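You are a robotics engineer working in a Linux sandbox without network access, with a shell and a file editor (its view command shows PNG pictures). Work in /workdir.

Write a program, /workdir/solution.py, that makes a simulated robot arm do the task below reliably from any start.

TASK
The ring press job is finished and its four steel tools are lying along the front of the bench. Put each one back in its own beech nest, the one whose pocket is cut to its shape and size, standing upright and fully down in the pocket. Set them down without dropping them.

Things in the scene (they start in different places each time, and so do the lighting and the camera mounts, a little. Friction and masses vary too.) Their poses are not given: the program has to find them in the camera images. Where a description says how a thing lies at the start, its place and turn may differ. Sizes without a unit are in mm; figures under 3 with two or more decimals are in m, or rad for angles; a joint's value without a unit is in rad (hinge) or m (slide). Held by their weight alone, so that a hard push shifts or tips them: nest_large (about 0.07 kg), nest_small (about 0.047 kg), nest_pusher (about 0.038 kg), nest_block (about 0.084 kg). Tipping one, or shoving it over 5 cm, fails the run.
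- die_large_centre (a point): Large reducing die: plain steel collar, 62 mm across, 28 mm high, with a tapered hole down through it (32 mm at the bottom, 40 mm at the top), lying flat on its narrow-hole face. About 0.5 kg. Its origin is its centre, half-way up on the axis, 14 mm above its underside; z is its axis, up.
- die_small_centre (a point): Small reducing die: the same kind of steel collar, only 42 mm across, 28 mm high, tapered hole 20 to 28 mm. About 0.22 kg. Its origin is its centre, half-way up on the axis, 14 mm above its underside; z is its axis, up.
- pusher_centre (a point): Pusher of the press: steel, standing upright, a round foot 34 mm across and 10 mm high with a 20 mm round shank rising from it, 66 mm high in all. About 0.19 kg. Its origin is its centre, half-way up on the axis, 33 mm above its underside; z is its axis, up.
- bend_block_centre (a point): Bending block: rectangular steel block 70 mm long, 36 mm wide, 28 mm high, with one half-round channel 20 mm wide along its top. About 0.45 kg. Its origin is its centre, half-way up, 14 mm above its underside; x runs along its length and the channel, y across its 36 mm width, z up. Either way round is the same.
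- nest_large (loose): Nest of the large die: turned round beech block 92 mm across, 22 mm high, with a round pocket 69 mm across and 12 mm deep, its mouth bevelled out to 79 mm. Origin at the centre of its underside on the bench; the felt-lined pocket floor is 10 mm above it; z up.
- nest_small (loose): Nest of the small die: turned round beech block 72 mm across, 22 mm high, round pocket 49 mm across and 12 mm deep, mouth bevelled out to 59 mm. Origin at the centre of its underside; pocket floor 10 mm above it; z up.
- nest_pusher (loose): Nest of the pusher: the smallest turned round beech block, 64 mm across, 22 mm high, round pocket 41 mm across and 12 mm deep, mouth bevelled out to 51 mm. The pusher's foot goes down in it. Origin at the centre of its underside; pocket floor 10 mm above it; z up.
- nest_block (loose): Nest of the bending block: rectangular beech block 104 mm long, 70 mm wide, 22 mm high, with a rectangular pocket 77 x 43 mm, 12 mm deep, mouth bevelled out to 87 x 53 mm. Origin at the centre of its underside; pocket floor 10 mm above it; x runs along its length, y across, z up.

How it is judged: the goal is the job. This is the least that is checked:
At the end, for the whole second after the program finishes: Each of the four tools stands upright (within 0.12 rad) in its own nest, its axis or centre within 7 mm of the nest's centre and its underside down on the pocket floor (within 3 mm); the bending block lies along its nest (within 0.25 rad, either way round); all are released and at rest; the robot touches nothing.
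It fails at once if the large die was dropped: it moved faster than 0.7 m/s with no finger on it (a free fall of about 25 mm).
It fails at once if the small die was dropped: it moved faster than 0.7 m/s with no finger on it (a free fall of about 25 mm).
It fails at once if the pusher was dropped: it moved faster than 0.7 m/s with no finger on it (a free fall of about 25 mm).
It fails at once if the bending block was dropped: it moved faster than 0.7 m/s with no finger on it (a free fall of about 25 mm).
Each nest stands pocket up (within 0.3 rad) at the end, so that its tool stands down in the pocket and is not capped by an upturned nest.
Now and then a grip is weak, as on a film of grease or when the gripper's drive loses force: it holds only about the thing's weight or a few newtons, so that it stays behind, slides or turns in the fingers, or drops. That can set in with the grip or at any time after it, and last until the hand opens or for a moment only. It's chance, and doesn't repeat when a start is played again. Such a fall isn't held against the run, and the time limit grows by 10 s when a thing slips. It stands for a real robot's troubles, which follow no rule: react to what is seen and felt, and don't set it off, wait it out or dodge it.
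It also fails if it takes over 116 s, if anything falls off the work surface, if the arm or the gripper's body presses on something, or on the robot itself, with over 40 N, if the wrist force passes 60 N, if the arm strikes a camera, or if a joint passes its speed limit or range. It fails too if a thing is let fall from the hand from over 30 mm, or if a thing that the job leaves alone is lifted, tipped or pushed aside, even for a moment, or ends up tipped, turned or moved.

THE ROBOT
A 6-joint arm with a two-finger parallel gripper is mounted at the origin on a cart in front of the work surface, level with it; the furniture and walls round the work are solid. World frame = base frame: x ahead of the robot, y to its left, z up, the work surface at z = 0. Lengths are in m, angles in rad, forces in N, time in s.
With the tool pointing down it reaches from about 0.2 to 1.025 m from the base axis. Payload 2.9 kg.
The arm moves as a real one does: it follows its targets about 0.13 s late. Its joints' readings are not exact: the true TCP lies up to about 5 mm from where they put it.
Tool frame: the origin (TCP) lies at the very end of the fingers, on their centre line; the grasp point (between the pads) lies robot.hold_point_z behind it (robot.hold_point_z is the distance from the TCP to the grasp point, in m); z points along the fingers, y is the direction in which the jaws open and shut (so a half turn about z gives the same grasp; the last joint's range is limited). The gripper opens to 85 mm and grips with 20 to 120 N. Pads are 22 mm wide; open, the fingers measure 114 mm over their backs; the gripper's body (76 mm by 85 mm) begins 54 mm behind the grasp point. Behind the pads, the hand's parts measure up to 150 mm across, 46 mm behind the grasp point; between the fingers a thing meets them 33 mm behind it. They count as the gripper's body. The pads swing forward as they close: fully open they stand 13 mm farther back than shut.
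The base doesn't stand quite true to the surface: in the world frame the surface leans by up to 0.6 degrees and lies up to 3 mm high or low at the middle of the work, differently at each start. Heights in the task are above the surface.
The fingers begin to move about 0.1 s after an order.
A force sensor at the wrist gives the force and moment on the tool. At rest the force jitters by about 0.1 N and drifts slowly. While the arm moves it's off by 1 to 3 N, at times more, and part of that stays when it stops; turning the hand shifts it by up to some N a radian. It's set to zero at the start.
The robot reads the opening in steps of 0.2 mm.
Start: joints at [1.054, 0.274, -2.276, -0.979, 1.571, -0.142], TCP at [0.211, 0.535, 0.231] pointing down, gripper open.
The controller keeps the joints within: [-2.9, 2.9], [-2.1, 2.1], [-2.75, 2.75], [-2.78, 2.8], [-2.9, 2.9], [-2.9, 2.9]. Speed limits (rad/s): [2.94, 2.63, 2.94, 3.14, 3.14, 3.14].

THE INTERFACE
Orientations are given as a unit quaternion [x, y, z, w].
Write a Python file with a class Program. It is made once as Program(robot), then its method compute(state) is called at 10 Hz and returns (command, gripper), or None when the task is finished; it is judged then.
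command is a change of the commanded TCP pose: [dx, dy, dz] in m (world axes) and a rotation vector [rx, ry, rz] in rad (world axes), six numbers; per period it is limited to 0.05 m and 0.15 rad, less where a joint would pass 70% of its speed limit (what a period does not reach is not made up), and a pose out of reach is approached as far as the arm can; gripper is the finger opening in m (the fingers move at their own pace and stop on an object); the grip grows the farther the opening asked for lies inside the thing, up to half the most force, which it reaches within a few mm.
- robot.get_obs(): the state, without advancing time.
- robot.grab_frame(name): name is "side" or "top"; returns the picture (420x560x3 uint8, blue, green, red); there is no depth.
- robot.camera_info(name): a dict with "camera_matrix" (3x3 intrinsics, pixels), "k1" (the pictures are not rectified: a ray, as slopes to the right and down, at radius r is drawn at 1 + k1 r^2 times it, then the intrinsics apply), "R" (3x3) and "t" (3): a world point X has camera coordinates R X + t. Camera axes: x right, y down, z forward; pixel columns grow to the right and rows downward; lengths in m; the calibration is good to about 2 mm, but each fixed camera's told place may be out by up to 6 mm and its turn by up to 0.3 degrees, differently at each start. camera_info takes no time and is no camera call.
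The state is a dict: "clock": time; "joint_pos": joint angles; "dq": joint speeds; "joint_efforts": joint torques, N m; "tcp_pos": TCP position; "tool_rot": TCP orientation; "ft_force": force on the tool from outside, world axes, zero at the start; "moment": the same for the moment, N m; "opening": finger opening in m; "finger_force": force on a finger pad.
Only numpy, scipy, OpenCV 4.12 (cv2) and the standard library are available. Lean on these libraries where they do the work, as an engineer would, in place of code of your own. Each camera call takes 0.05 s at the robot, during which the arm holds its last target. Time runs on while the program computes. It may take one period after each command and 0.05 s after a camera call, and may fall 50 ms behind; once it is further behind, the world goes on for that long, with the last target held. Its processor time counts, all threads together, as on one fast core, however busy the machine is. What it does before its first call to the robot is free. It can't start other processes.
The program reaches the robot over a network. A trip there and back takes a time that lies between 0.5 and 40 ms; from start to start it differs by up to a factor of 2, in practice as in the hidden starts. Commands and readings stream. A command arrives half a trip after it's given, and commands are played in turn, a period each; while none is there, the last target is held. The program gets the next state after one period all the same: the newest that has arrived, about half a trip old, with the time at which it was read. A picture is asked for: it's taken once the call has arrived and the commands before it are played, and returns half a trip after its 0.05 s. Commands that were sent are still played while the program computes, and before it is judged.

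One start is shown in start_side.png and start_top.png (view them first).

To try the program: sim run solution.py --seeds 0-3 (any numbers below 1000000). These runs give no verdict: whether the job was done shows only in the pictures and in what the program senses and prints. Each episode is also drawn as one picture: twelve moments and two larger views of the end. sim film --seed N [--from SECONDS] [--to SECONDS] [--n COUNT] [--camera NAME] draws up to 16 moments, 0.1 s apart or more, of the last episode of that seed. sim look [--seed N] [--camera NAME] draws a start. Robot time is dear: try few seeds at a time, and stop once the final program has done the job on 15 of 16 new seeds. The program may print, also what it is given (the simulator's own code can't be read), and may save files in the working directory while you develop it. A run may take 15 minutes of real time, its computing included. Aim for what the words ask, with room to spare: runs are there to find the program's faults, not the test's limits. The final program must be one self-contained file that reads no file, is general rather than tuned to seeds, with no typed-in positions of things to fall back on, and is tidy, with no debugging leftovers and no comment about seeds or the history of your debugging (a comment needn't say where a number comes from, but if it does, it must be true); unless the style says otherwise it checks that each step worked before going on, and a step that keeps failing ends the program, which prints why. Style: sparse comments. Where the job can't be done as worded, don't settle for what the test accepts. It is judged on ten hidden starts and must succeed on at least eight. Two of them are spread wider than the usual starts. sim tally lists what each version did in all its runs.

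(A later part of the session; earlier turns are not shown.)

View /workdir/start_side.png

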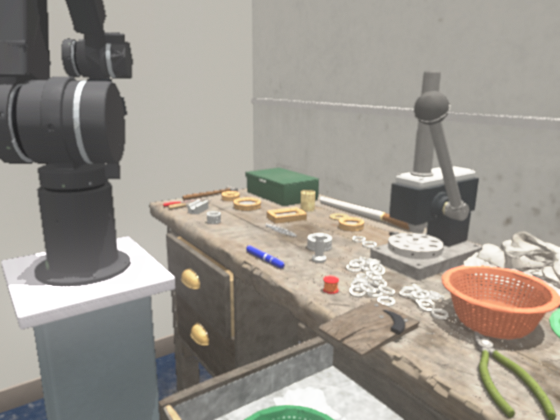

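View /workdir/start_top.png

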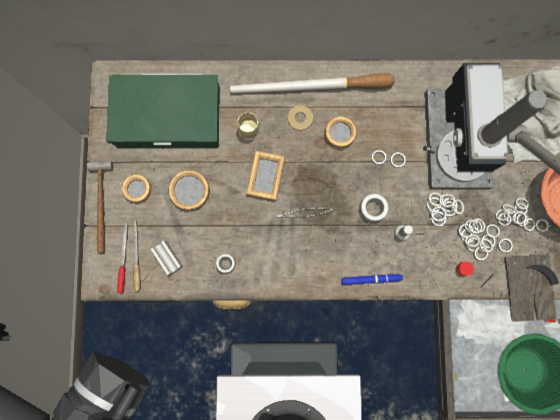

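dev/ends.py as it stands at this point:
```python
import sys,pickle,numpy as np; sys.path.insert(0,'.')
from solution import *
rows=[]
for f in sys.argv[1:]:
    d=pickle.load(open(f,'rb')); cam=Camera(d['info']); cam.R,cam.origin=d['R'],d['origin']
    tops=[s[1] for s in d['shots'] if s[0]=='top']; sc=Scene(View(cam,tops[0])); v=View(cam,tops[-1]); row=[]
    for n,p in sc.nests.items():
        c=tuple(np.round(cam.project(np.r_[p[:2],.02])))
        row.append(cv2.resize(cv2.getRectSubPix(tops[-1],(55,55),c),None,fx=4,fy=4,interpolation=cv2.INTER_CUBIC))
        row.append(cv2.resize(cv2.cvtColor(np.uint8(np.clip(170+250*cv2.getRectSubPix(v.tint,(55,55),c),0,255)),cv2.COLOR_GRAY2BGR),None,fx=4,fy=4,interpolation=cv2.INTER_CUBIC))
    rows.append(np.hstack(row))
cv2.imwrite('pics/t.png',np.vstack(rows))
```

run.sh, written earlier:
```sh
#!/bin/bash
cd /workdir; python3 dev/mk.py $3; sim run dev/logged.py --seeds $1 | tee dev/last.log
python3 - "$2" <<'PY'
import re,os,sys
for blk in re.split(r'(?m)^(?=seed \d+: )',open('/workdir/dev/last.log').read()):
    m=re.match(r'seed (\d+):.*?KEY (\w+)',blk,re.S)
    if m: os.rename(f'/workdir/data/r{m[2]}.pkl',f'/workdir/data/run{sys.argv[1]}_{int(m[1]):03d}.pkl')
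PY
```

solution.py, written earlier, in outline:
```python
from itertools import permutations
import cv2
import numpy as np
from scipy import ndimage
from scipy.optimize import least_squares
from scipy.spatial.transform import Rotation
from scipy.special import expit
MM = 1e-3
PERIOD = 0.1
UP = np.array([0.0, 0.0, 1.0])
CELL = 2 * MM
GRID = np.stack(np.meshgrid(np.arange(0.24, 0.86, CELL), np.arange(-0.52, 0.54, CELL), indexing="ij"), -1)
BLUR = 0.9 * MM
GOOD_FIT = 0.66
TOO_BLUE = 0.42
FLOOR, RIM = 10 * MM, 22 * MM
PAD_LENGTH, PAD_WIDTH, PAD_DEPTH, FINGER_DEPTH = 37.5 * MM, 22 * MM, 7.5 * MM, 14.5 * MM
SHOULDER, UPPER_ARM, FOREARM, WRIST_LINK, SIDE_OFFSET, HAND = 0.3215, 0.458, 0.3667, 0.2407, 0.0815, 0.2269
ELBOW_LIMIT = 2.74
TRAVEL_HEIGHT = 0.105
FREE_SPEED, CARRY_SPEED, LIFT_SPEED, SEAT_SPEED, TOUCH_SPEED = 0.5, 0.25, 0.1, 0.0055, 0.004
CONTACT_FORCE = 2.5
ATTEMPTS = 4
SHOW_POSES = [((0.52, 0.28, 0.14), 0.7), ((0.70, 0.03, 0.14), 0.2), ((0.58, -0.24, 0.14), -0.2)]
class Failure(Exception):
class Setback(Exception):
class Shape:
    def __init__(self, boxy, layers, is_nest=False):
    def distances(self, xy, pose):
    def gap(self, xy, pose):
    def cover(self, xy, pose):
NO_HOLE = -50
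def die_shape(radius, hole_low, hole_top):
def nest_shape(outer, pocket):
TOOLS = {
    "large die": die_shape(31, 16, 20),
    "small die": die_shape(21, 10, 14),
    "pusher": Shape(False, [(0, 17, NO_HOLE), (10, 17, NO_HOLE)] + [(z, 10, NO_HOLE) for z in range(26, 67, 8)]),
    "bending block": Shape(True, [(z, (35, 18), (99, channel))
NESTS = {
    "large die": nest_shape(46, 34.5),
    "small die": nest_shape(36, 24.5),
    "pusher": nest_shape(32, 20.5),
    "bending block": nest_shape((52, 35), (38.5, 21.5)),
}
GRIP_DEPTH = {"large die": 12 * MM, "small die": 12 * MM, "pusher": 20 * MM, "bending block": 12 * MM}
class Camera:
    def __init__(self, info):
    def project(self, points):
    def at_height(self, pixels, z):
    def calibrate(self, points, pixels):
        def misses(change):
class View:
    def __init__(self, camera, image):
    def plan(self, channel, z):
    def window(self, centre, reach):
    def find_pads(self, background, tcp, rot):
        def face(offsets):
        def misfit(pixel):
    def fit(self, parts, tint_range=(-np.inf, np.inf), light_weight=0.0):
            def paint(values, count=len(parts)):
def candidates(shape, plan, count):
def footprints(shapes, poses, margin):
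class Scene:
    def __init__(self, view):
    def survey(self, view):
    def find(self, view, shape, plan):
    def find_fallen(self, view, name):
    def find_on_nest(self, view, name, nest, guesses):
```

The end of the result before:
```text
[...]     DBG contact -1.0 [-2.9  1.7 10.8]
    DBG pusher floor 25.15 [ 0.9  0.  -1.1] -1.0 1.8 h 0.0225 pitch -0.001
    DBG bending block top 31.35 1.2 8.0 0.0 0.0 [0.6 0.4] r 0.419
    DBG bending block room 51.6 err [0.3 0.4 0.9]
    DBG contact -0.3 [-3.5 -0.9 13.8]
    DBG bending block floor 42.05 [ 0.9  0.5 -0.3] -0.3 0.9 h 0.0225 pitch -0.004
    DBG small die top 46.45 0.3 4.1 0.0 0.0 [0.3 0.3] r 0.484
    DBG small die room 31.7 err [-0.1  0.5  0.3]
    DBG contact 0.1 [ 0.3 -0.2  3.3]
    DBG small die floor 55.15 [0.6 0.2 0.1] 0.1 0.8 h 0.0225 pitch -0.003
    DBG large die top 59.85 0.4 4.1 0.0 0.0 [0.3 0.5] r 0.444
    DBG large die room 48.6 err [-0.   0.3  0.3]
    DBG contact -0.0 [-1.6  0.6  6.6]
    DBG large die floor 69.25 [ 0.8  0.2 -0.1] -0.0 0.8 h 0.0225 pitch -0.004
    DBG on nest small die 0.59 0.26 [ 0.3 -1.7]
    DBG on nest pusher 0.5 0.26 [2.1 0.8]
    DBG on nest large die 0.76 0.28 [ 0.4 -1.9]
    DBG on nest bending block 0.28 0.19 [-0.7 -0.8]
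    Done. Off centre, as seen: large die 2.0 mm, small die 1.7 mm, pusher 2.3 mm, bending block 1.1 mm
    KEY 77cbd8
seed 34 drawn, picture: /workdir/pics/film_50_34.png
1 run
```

```bash
cd /workdir; cat > dev/bias.py <<'EOF'
import sys,glob,pickle,time; sys.path.insert(0,'.')
from solution import *
np.set_printoptions(precision=2,suppress=True,linewidth=200)
def rgbfit(cam,img,parts,blur=BLUR,reach=34):
    v=View(cam,img); shapes,poses,bases=zip(*parts); poses=np.array(poses); free=np.array([[1,1,s.boxy] for s in shapes],bool)
    px=v.window(cam.project(np.r_[poses[0,:2],RIM]),reach); xys=[cam.at_height(px,b+s.z[:,None]) for s,b in zip(shapes,bases)]
    near=np.any([s.distances(xy,p)[0].min(0)<.005 for s,xy,p in zip(shapes,xys,poses)],0); px=px[near]; xys=[x[:,near] for x in xys]
    seen=img[px[:,1],px[:,0]].astype(float); seen=np.c_[seen.mean(1)*.35,seen[:,0]-seen[:,2]]
    def res(x):
        poses[free]=x; B=[np.ones(len(px))]
        for s,xy,p in zip(shapes,xys,poses):
            o,h=s.distances(xy,p); sec=np.maximum(o,-h); body=expit(-sec.min(0)/blur); top=expit(-sec[-1]/blur); inner=expit(-o[-1]/blur)
            d=(xy[-1]-p[:2]); d/=np.linalg.norm(d,axis=1,keepdims=True)
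            B=[c*(1-body) for c in B]+[body,top,body*inner,*((body*inner-top)*d.T)]
            if s.is_nest: B.append(expit(-h.max(0)/blur))
        A=np.transpose(B); return (A@np.linalg.lstsq(A,seen,rcond=1e-6)[0]-seen).ravel()
    f=least_squares(res,poses[free],x_scale=np.broadcast_to([MM,MM,.03],poses.shape)[free],loss='soft_l1',f_scale=4); poses[free]=f.x; return poses
if __name__=='__main__':
  D={}
  for f in sorted(glob.glob('data/s*.pkl')):
    d=pickle.load(open(f,'rb')); cam=Camera(d['top_info']); sc=Scene(View(cam,d['top']))
    for k,(S,P) in enumerate(((NESTS,sc.nests),(TOOLS,sc.tools))):
        for n in S: D.setdefault((k,n),[]).append(np.r_[(P[n][:2]-cam.origin[:2])/1.33,(P[n]-rgbfit(cam,d['top'],[(S[n],P[n],0)])[0])[:2]*1e3])
  for k,a in D.items():
    a=np.array(a); print(k,'mean',a[:,2:].mean(0),'sd',a[:,2:].std(0),'slope',np.array([np.polyfit(a[:,i],a[:,2+i],1) for i in (0,1)]).ravel())
  for f in sorted(glob.glob('data/runb*.pkl')):
    d=pickle.load(open(f,'rb')); cam=Camera(d['info']); cam.R,cam.origin=d['R'],d['origin']
    tops=[s[1] for s in d['shots'] if s[0]=='top']; sc=Scene(View(cam,tops[0])); line=f[5:-4]
    for n in TOOLS:
        p=rgbfit(cam,tops[-1],[(NESTS[n],sc.nests[n],0),(TOOLS[n],sc.nests[n],FLOOR)]); line+=' | %s %s %s'%(sc.nests[n][:2],(p[1]-p[0])[:2]*1e3,(p[1]-sc.nests[n])[:2]*1e3)
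    print(line)
EOF
OMP_NUM_THREADS=1 python3 dev/bias.py; python3 dev/ends.py data/runb*
```

View /workdir/pics/t.png

```text
(0, 'large die') mean [0.53 0.03] sd [0.28 0.39] slope [ 2.31  0.08  2.63 -0.01]
(0, 'small die') mean [0.55 0.04] sd [0.3  0.35] slope [ 2.43  0.06  2.34 -0.02]
(0, 'pusher') mean [0.44 0.06] sd [0.31 0.3 ] slope [ 4.1  -0.31  2.17 -0.04]
(0, 'bending block') mean [ 0.28 -0.  ] sd [0.32 0.35] slope [ 4.26 -0.51  1.54 -0.04]
(1, 'large die') mean [ 0.23 -0.05] sd [0.25 0.4 ] slope [ 1.71  0.07  2.02 -0.01]
(1, 'small die') mean [ 0.19 -0.1 ] sd [0.2  0.31] slope [ 0.87  0.12  0.74 -0.05]
(1, 'pusher') mean [-0.12 -0.04] sd [0.48 0.6 ] slope [-1.01 -0.04 -0.66 -0.06]
(1, 'bending block') mean [ 0.07 -0.13] sd [0.31 0.37] slope [ 0.34  0.05  1.27 -0.12]
runb_021 | [0.56 0.1 ] [ 2.15 -0.64] [ 1.65 -0.96] | [ 0.67 -0.09] [ 1.29 -2.27] [ 0.58 -2.02] | [ 0.63 -0.19] [ 2.5  -1.27] [ 1.65 -0.72] | [0.58 0.29] [2.29 1.22] [1.77 0.4 ]
runb_022 | [ 0.65 -0.01] [1.73 0.37] [1.45 0.57] | [0.57 0.34] [2.03 0.27] [ 1.66 -0.14] | [0.52 0.25] [2.14 2.2 ] [1.74 1.93] | [ 0.62 -0.25] [-0.86 -2.78] [-0.91 -2.66]
runb_023 | [ 0.62 -0.07] [ 3.53 -1.06] [2.63 0.14] | [0.61 0.06] [ 3.27 -0.69] [ 1.84 -0.1 ] | [0.72 0.  ] [3.27 0.47] [2.67 0.67] | [0.55 0.22] [ 2.46 -0.05] [2.03 0.12]
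runb_034 | [ 0.67 -0.21] [ 1.21 -2.55] [ 0.43 -2.04] | [ 0.61 -0.05] [ 0.83 -1.88] [ 0.65 -1.79] | [0.6  0.08] [3.53 0.88] [2.97 0.69] | [0.52 0.25] [-0.8  -0.47] [-0.63 -0.63]
```

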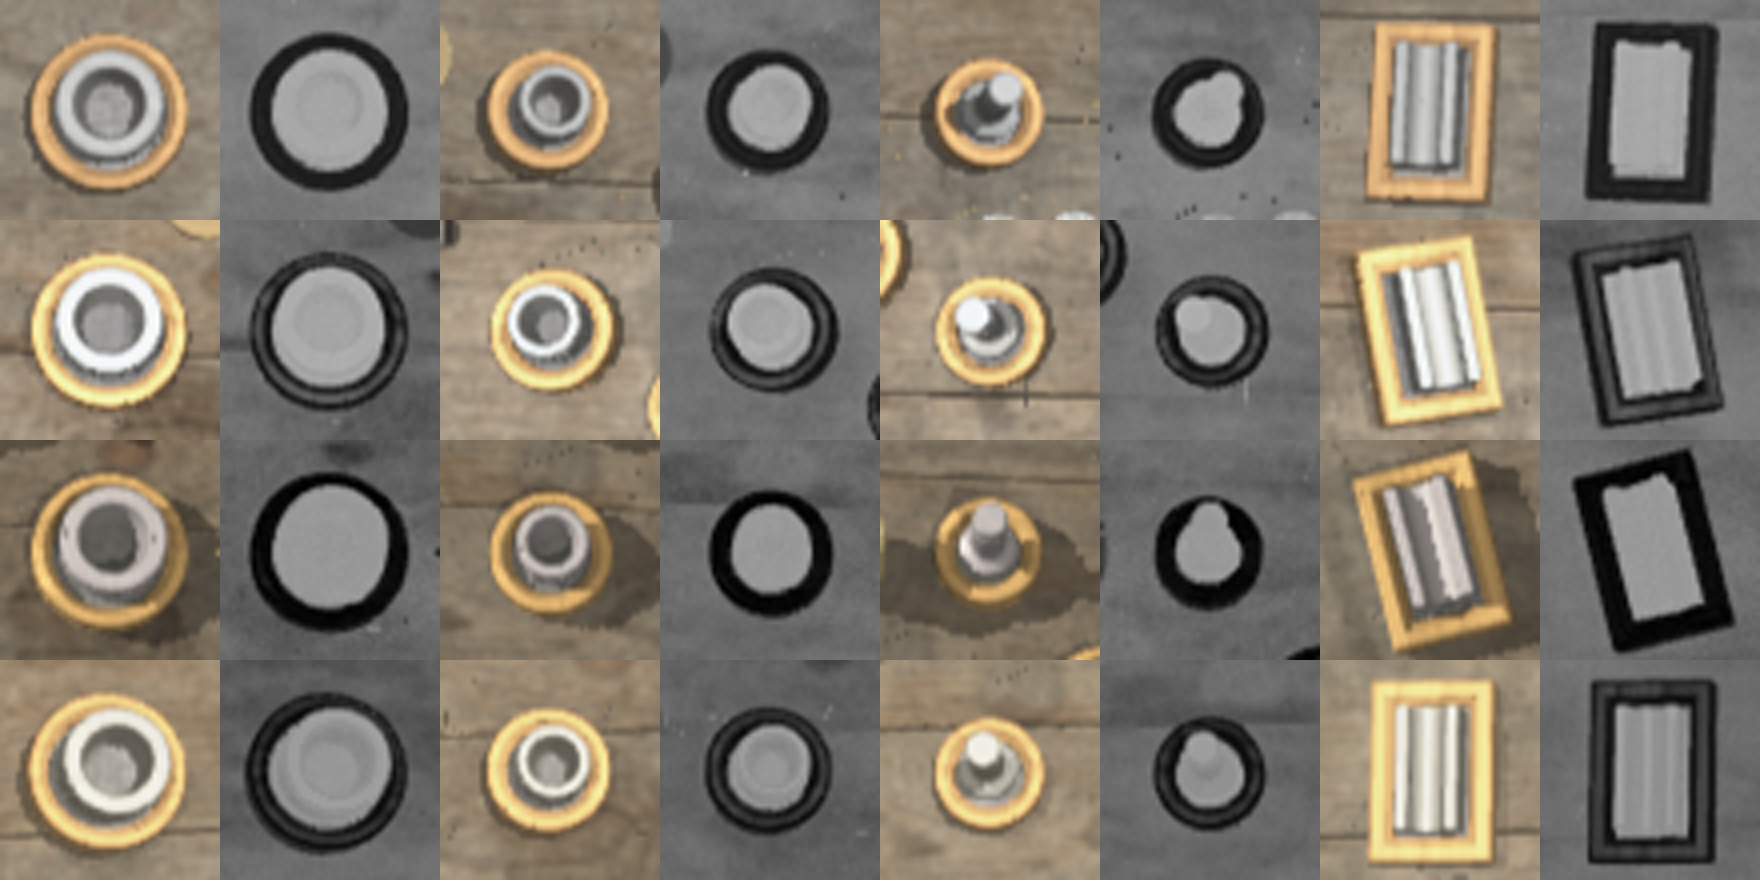

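```bash
cd /workdir; cat > dev/pads.py <<'EOF'
import sys,glob,pickle,time; sys.path.insert(0,'.')
from solution import *
np.set_printoptions(precision=2,suppress=True,linewidth=200)
acc=[[],[],[]]
for f in sorted(glob.glob('data/run[ab]*.pkl')):
    d=pickle.load(open(f,'rb')); cam=Camera(d['info']); cam.R,cam.origin=d['R'],d['origin']; bg=View(cam,d['shots'][0][1]); row=[]
    for k,(_,im,s) in enumerate(d['shots'][1:4]):
        v=View(cam,im); R=Rotation.from_quat(s['tool_rot']); p,px=v.find_pads(bg,s['tcp_pos'],R); side,ac,al=R.as_matrix().T
        a,b=np.meshgrid(np.arange(-30,30.01,.25),np.arange(-15,15.01,.25))
        uv=cam.project(p+a[...,None]*MM*al+b[...,None]*MM*ac)+px-cam.project(p)
        o=cv2.remap(im,uv.astype(np.float32),None,cv2.INTER_CUBIC); row.append(o); acc[k].append(o)
ims=[]
for k in range(3):
    m=np.mean(acc[k],0); g=m.mean(2)
    print('along',g[np.r_[36:50,71:85]].mean(0)[::6].round()); print('across',g[:,70:150].mean(1)[::4].round())
    col=[]
    for o in acc[k]+[np.uint8(m)]:
        o=cv2.resize(o,None,fx=2,fy=2)[20:-20].copy()
        for x in (-18.75,18.75): cv2.line(o,(int((x+30)*8),0),(int((x+30)*8),200),(0,0,255))
        col.append(o)
    ims.append(np.vstack(col))
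cv2.imwrite('pics/t.png',np.hstack(ims))
EOF
python3 dev/pads.py
```

View /workdir/pics/t.png

```text
along [ 54.  54.  54.  54.  54.  51.  55.  84. 139. 180. 191. 191. 191. 190. 190. 189. 190. 189. 189. 191. 190. 190. 191. 190. 191. 190. 188. 190. 193. 194. 188. 165. 145. 143. 145. 145. 144. 145. 146.
 148. 149.]
across [ 48.  48.  52.  53.  52.  52.  61.  88. 129. 169. 194. 201. 188. 156. 118.  99. 115. 153. 186. 200. 194. 168. 130.  91.  63.  55.  67.  92. 118. 136. 143.]
along [ 58.  59.  58.  57.  56.  55.  62.  93. 146. 188. 201. 200. 199. 197. 196. 196. 196. 195. 194. 194. 194. 195. 195. 195. 196. 197. 197. 198. 201. 203. 195. 170. 146. 139. 140. 140. 141. 142. 142.
 141. 141.]
across [ 54.  56.  57.  58.  57.  58.  75. 104. 144. 178. 199. 206. 194. 163. 130. 118. 135. 165. 193. 205. 197. 171. 136. 103.  75.  65.  74.  97. 120. 132. 137.]
along [ 55.  56.  55.  54.  53.  53.  63.  94. 140. 179. 197. 199. 197. 195. 195. 196. 197. 197. 195. 195. 195. 196. 196. 196. 195. 195. 195. 196. 198. 200. 194. 175. 155. 148. 149. 148. 149. 150. 152.
 153. 153.]
across [ 64.  59.  57.  56.  54.  55.  65.  94. 137. 176. 200. 207. 193. 161. 124. 106. 123. 160. 192. 205. 197. 170. 133.  95.  68.  59.  71.  95. 117. 130. 135.]
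```

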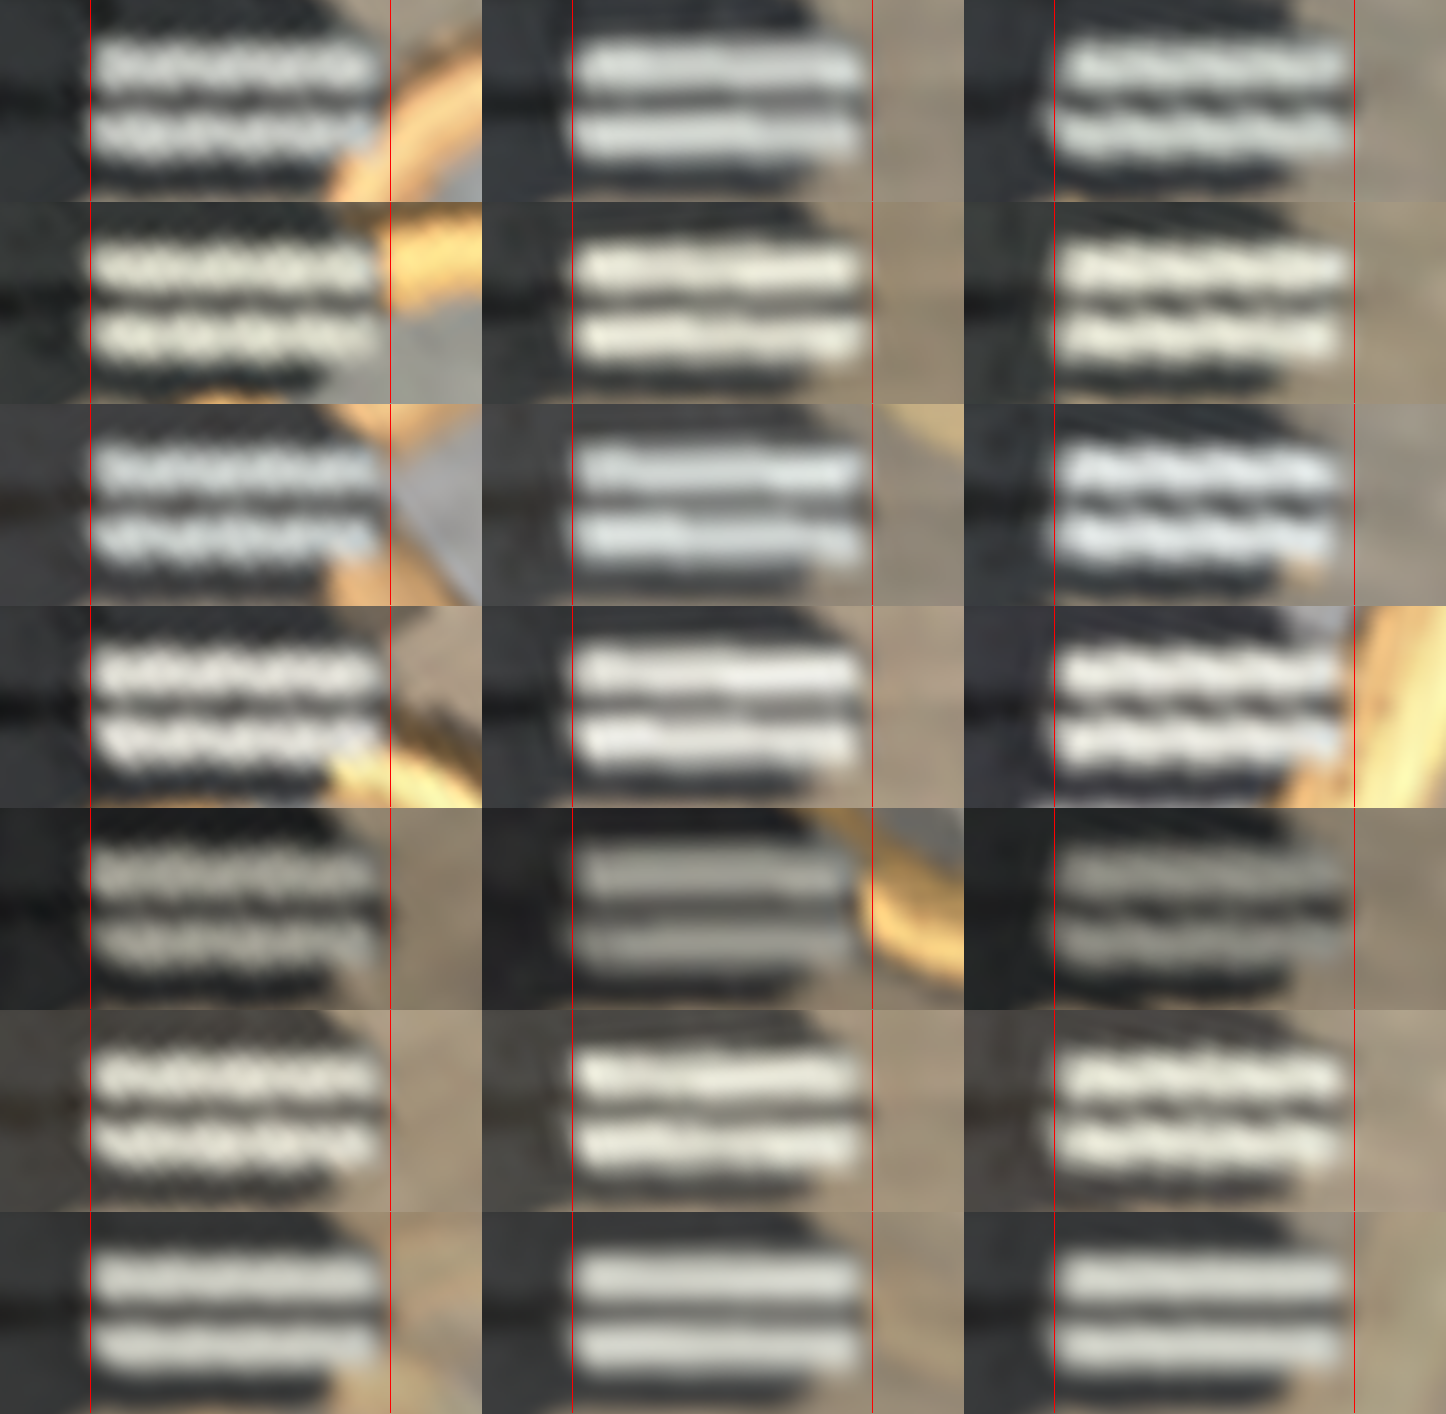

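```bash
cd /workdir; grep -E '^seed|KEY' dev/probe.log | paste - - | awk '{print $2,$NF}' | head -14 | tr '\n' ' '; cat > dev/inj.py <<'EOF'

import re
_keys={k:int(s) for s,k in re.findall(r'seed (\d+):.*?KEY (\w+)',open('/workdir/dev/probe.log').read(),re.S)}
_PLAN=eval(open('/workdir/dev/plan.txt').read())
_Logged=Program
class Program(_Logged):
    def carry(self, name, in_hand, pitch):
        if not hasattr(self,'faults'):
            self.faults=_PLAN[_keys[hashlib.md5(self.robot.camera_info('top')['t'].tobytes()).hexdigest()[:6]]]
        f=self.faults.pop(name,None); true=self.scene.nests[name].copy()
        if f is not None:
            print('INJECT',name,f)
            if f[0]=='at':
                self.scene.nests[name]=np.array(f[1:]); in_hand=in_hand-[0,0,.010]
            else: self.scene.nests[name]=true+np.r_[f[0]*MM,f[1]*MM,0]
        try:
            yield from super().carry(name,in_hand,pitch)
            if f is not None and f[0]=='at': raise Setback('injected')
        finally: self.scene.nests[name]=true
EOF
cat > dev/plan.txt <<'EOF'
{2:{'large die':(0,6.5),'small die':(-8,0),'pusher':(4,4),'bending block':(-2,-5)},
 3:{'large die':(0,14),'bending block':(0,13)},
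 4:{'small die':(-40,0),'large die':(-52,0)},
 5:{'bending block':('at',.385,.06,.7),'small die':('at',.375,-.03,0)}}
EOF
dev/run.sh 2-5 c dev/inj.py
```

```text
0: 799306 1: 799320 2: 4f54c8 3: 78b8cd 4: 734727 5: f3cc9e 6: e570ef 7: 7a9a50 8: adc425 9: f60f68 10: 466658 11: 9e4cd2 12: 0dd6f8 13: b9a6a7 seed 2: ran (72.49 s, 0.93 s of it while the program computed)
  peaks (forces smoothed over 0.04 s; joint_speed as a share of its limit): {'wrist_N': 22.7, 'joint_speed': 0.42}
  printed:
    DBG calib miss 0.16642002324678629
    DBG bending block top 14.45 -4.8 13.9 0.0 0.0 [0.3 0.1] r 0.526
    DBG bending block room 34.2 err [-0.   0.4  0.3]
    INJECT bending block (-2, -5)
    DBG contact -0.1 [-0.3  1.2  5.1]
    DBG bending block floor 23.25 [ 0.5  0.1 -0.2] -0.1 1.2 h 0.0225 pitch -0.0
    DBG large die top 28.15 0.8 5.8 0.0 0.0 [0.4 0.5] r 0.458
    DBG large die room 49.0 err [0.  0.2 0.4]
    INJECT large die (0, 6.5)
    DBG contact 0.1 [-0.3  0.7  4.6]
    DBG large die floor 37.15 [ 0.5  0.5 -0. ] 0.1 1.3 h 0.0225 pitch -0.003
    DBG small die top 42.05 -0.1 4.3 0.0 0.0 [0.3 0.2] r 0.433
    DBG small die room 44.9 err [-0.   0.2  0.3]
    INJECT small die (-8, 0)
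    DBG contact -0.6 [-2.   0.1  8.6]
    DBG small die floor 51.55 [ 0.8  0.7 -0.7] -0.6 0.9 h 0.03 pitch -0.003
    DBG pusher top 55.95 -0.4 4.4 0.0 0.0 [0.3 0.1] r 0.457
    DBG pusher room 228.7 err [-0.   0.3  0.4]
    INJECT pusher (4, 4)
    DBG contact -0.6 [-1.2  0.8  6. ]
    DBG pusher floor 67.55 [ 0.8  0.3 -0.6] -0.6 1.0 h 0.0225 pitch -0.002
    DBG on nest large die 0.56 0.32 [0.8 2.9]
    DBG on nest bending block 0.63 0.21 [ 0.5 -3. ]
    DBG on nest pusher 0.48 0.33 [2.2 1.4]
    DBG on nest small die 0.43 0.34 [-3.3 -0.1]
    Done. Off centre, as seen: large die 3.0 mm, small die 3.3 mm, pusher 2.6 mm, bending block 3.1 mm
    KEY 4f54c8
seed 3: ran (116.84 s, 3.71 s of it while the program computed)
  peaks (forces smoothed over 0.04 s; joint_speed as a share of its limit): {'wrist_N': 23.06, 'joint_speed': 0.39}
  printed:
    DBG calib miss 0.11218546476555957
    DBG large die top 13.8833 -4.9 12.2 0.0 0.0 [0.1 0.1] r 0.549
    DBG large die room 52.2 err [-0.1  0.1  0.4]
    INJECT large die (0, 14)
    DBG contact 12.4 [-0.5 -0.5  3.7]
    20.2 s, large die: it stopped 12 mm early; looking again.
    DBG on nest large die 0.69 0.21 [-1.1  1. ]
    DBG small die top 30.6667 -0.9 8.2 0.0 0.0 [0.4 0.4] r 0.469
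    DBG small die room 57.1 err [0.  0.3 0.3]
    DBG contact 0.6 [-2.4  0.3  9.5]
    DBG small die floor 39.1667 [0.8 0.2 0.5] 0.6 1.1 h 0.0225 pitch -0.002
    DBG large die top 49.1667 10.4 5.0 0.01 0.032 [0.4 0.4] r 0.692
    DBG bending block top 54.6667 -0.8 5.7 0.0 0.0 [0.4 0.2] r 0.494
    DBG bending block room 21.0 err [0.2 0.6 0.4]
    INJECT bending block (0, 13)
    DBG contact 11.2 [-1.1 -1.1  4.5]
    DBG contact 11.0 [1.1 0.2 6.8]
    66.1 s, bending block: it stopped 11 mm early; looking again.
    DBG on nest small die 0.66 0.2 [ 2.3 -1.1]
    DBG on nest large die 0.69 0.21 [-1.   0.9]
    DBG on nest bending block 0.68 0.17 [0.8 8.2]
    DBG bending block top 76.875 19.9 5.0 0.01 0.032 [0.5 0.2] r 0.57
    DBG bending block room 35.3 err [0.1 0.  0.3]
    DBG contact 5.1 [-1.7 -0.2  5.8]
    84.0 s, bending block: it stopped 5 mm early; looking again.
    DBG on nest small die 0.66 0.2 [ 2.3 -1.1]
    DBG on nest large die 0.69 0.21 [-1.   0.9]
    DBG on nest bending block 0.43 0.21 [-0.2  1.1]
    DBG bending block top 96.9667 9.5 5.0 0.01 0.032 [0.4 0.3] r 0.566
    DBG pusher top 101.7667 -0.7 5.4 0.0 0.0 [0.3 0.6] r 0.447
    DBG pusher room 217.4 err [-0.2  0.6  0.4]
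    DBG contact -0.3 [-1.2 -0.8  8.9]
    DBG pusher floor 112.4667 [ 1.   0.3 -0.3] -0.3 0.7 h 0.0225 pitch -0.002
    DBG on nest pusher 0.32 0.2 [ 0.7 -0.8]
    DBG on nest small die 0.66 0.2 [ 2.3 -1.1]
    DBG on nest bending block 0.44 0.21 [-0.1  1.2]
    DBG on nest large die 0.69 0.21 [-1.   0.9]
    Done. Off centre, as seen: large die 1.4 mm, small die 2.5 mm, pusher 1.1 mm, bending block 1.2 mm
    KEY 78b8cd
seed 4: ran (93.33 s, 3.25 s of it while the program computed)
  peaks (forces smoothed over 0.04 s; joint_speed as a share of its limit): {'wrist_N': 20.91, 'joint_speed': 0.39}
  printed:
    DBG calib miss 0.15318899683927611
    DBG bending block top 13.9917 2.7 12.5 0.0 0.0 [0.4 0.2] r 0.48
    DBG bending block room 32.1 err [-0.   0.4  0.3]
    DBG contact -1.6 [-1.1  0.5  6. ]
    DBG bending block floor 23.3917 [ 0.7  0.1 -1.5] -1.6 1.8 h 0.0225 pitch -0.002
    DBG large die top 27.8917 -0.1 4.4 0.0 0.0 [0.3 0.4] r 0.587
    DBG large die room 37.2 err [0.  0.5 0.3]
    INJECT large die (-52, 0)
    DBG contact 11.6 [-1.   0.1  6.4]
    33.7 s, large die: it stopped 12 mm early; looking again.
    DBG on nest bending block 0.47 0.24 [-2.1 -2.5]
    DBG small die top 42.75 0.2 7.2 0.0 0.0 [0.3 0.4] r 0.474
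    DBG small die room 41.9 err [-0.1  0.1  0.3]
    INJECT small die (-40, 0)
    DBG contact 11.4 [-0.9 -0.   4.7]
    49.2 s, small die: it stopped 11 mm early; looking again.
    DBG on nest bending block 0.47 0.24 [-2.1 -2.5]
    DBG on nest small die 0.2 0.29 [-78.2  -2.6]
    DBG small die top 55.1 11.3 5.4 0.0 0.0 [0.9 0.1] r 0.556
    DBG small die room 26.3 err [-0.5  0.7  0.3]
    DBG contact 2.5 [-0.4 -0.1  3.2]
    DBG small die floor 62.5 [0.4 0.6 2.4] 2.5 0.8 h 0.0225 pitch -0.003
    67.5 s, pusher: its top was not where it was seen; looking again.
    DBG on nest small die 0.42 0.24 [ 2.7 -0.3]
    DBG on nest bending block 0.47 0.24 [-2.1 -2.5]
    74.7 s, pusher: its top was not where it was seen; looking again.
    DBG on nest small die 0.42 0.24 [ 2.7 -0.3]
    DBG on nest bending block 0.47 0.24 [-2.1 -2.5]
    82.0 s, pusher: its top was not where it was seen; looking again.
    DBG on nest small die 0.42 0.24 [ 2.7 -0.3]
    DBG on nest bending block 0.47 0.24 [-2.1 -2.5]
    89.3 s, pusher: its top was not where it was seen; looking again.
    DBG on nest small die 0.42 0.25 [ 2.7 -0.3]
    DBG on nest bending block 0.47 0.24 [-2.1 -2.5]
    Stopped: the pusher is not in its nest after 4 tries.
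    KEY 734727
seed 5: ran (113.39 s, 1.86 s of it while the program computed)
  peaks (forces smoothed over 0.04 s; joint_speed as a share of its limit): {'wrist_N': 36.41, 'joint_speed': 0.39}
  printed:
    DBG calib miss 0.054347381876254985
    DBG pusher top 13.7417 -5.0 13.1 0.0 0.0 [ 0.7 -0.2] r 0.508
    DBG pusher room 57.4 err [-0.   0.4  0.3]
    DBG contact -1.0 [-0.8  0.7  5.9]
    DBG pusher floor 24.4417 [ 0.5 -0.  -1. ] -1.0 1.5 h 0.0225 pitch -0.001
    DBG small die top 29.2417 1.2 6.0 0.0 0.0 [0.3 0.3] r 0.442
    DBG small die room 37.8 err [0.  0.4 0.3]
    INJECT small die ('at', 0.375, -0.03, 0)
    DBG contact 4.3 [-1.9  0.3  7.3]
    37.7 s, small die: it stopped 4 mm early; looking again.
    DBG on nest pusher 0.47 0.42 [ 1.2 -0.4]
    DBG large die top 47.05 -0.2 6.5 0.0 0.0 [0.4 0.3] r 0.487
    DBG large die room 22.1 err [0.1 0.2 0.3]
    DBG contact 0.0 [-1.7 -0.2  7.4]
    DBG large die floor 55.25 [ 0.8  0.  -0. ] 0.0 0.9 h 0.0225 pitch -0.003
    DBG bending block top 61.25 -0.1 4.2 0.0 0.0 [ 0.5 -0.1] r 0.422
    DBG bending block room 77.4 err [ 0.1 -0.2  0.4]
    INJECT bending block ('at', 0.385, 0.06, 0.7)
    DBG contact 5.1 [-1.1 -0.4  6.6]
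    70.2 s, bending block: it stopped 5 mm early; looking again.
    DBG on nest large die 0.7 0.24 [ 2.3 -0.5]
    DBG on nest pusher 0.47 0.42 [ 1.1 -0.4]
    DBG bending block top 80.5833 -1.2 4.1 0.0 0.0 [0.5 0.1] r 0.393
    DBG bending block room 42.8 err [0.2 0.4 0.3]
    DBG contact 0.0 [-1.4  0.6  6.5]
    DBG bending block floor 91.0833 [ 0.7 -0.2 -0.1] 0.0 0.9 h 0.0225 pitch 0.108
    DBG small die top 98.5833 -0.8 4.1 0.0 0.0 [0.4 0.3] r 0.377
    DBG small die room 56.9 err [0.3 0.  0.3]
    DBG contact -1.4 [-1.8 -1.5 10.6]
    DBG small die floor 108.7833 [ 0.6  0.4 -1.3] -1.4 0.8 h 0.0225 pitch 0.217
    DBG on nest large die 0.7 0.24 [ 2.3 -0.5]
    DBG on nest bending block 0.31 0.2 [-0.5 -2.1]
    DBG on nest small die 0.58 0.26 [-1.4 -1.2]
    DBG on nest pusher 0.47 0.42 [ 1.2 -0.4]
    Done. Off centre, as seen: large die 2.3 mm, small die 1.9 mm, pusher 1.2 mm, bending block 2.2 mm
    KEY f3cc9e
seed 2 drawn, picture: /workdir/pics/film_54_2.png
seed 3 drawn, picture: /workdir/pics/film_54_3.png
seed 4 drawn, picture: /workdir/pics/film_54_4.png
seed 5 drawn, picture: /workdir/pics/film_54_5.png
4 run
```

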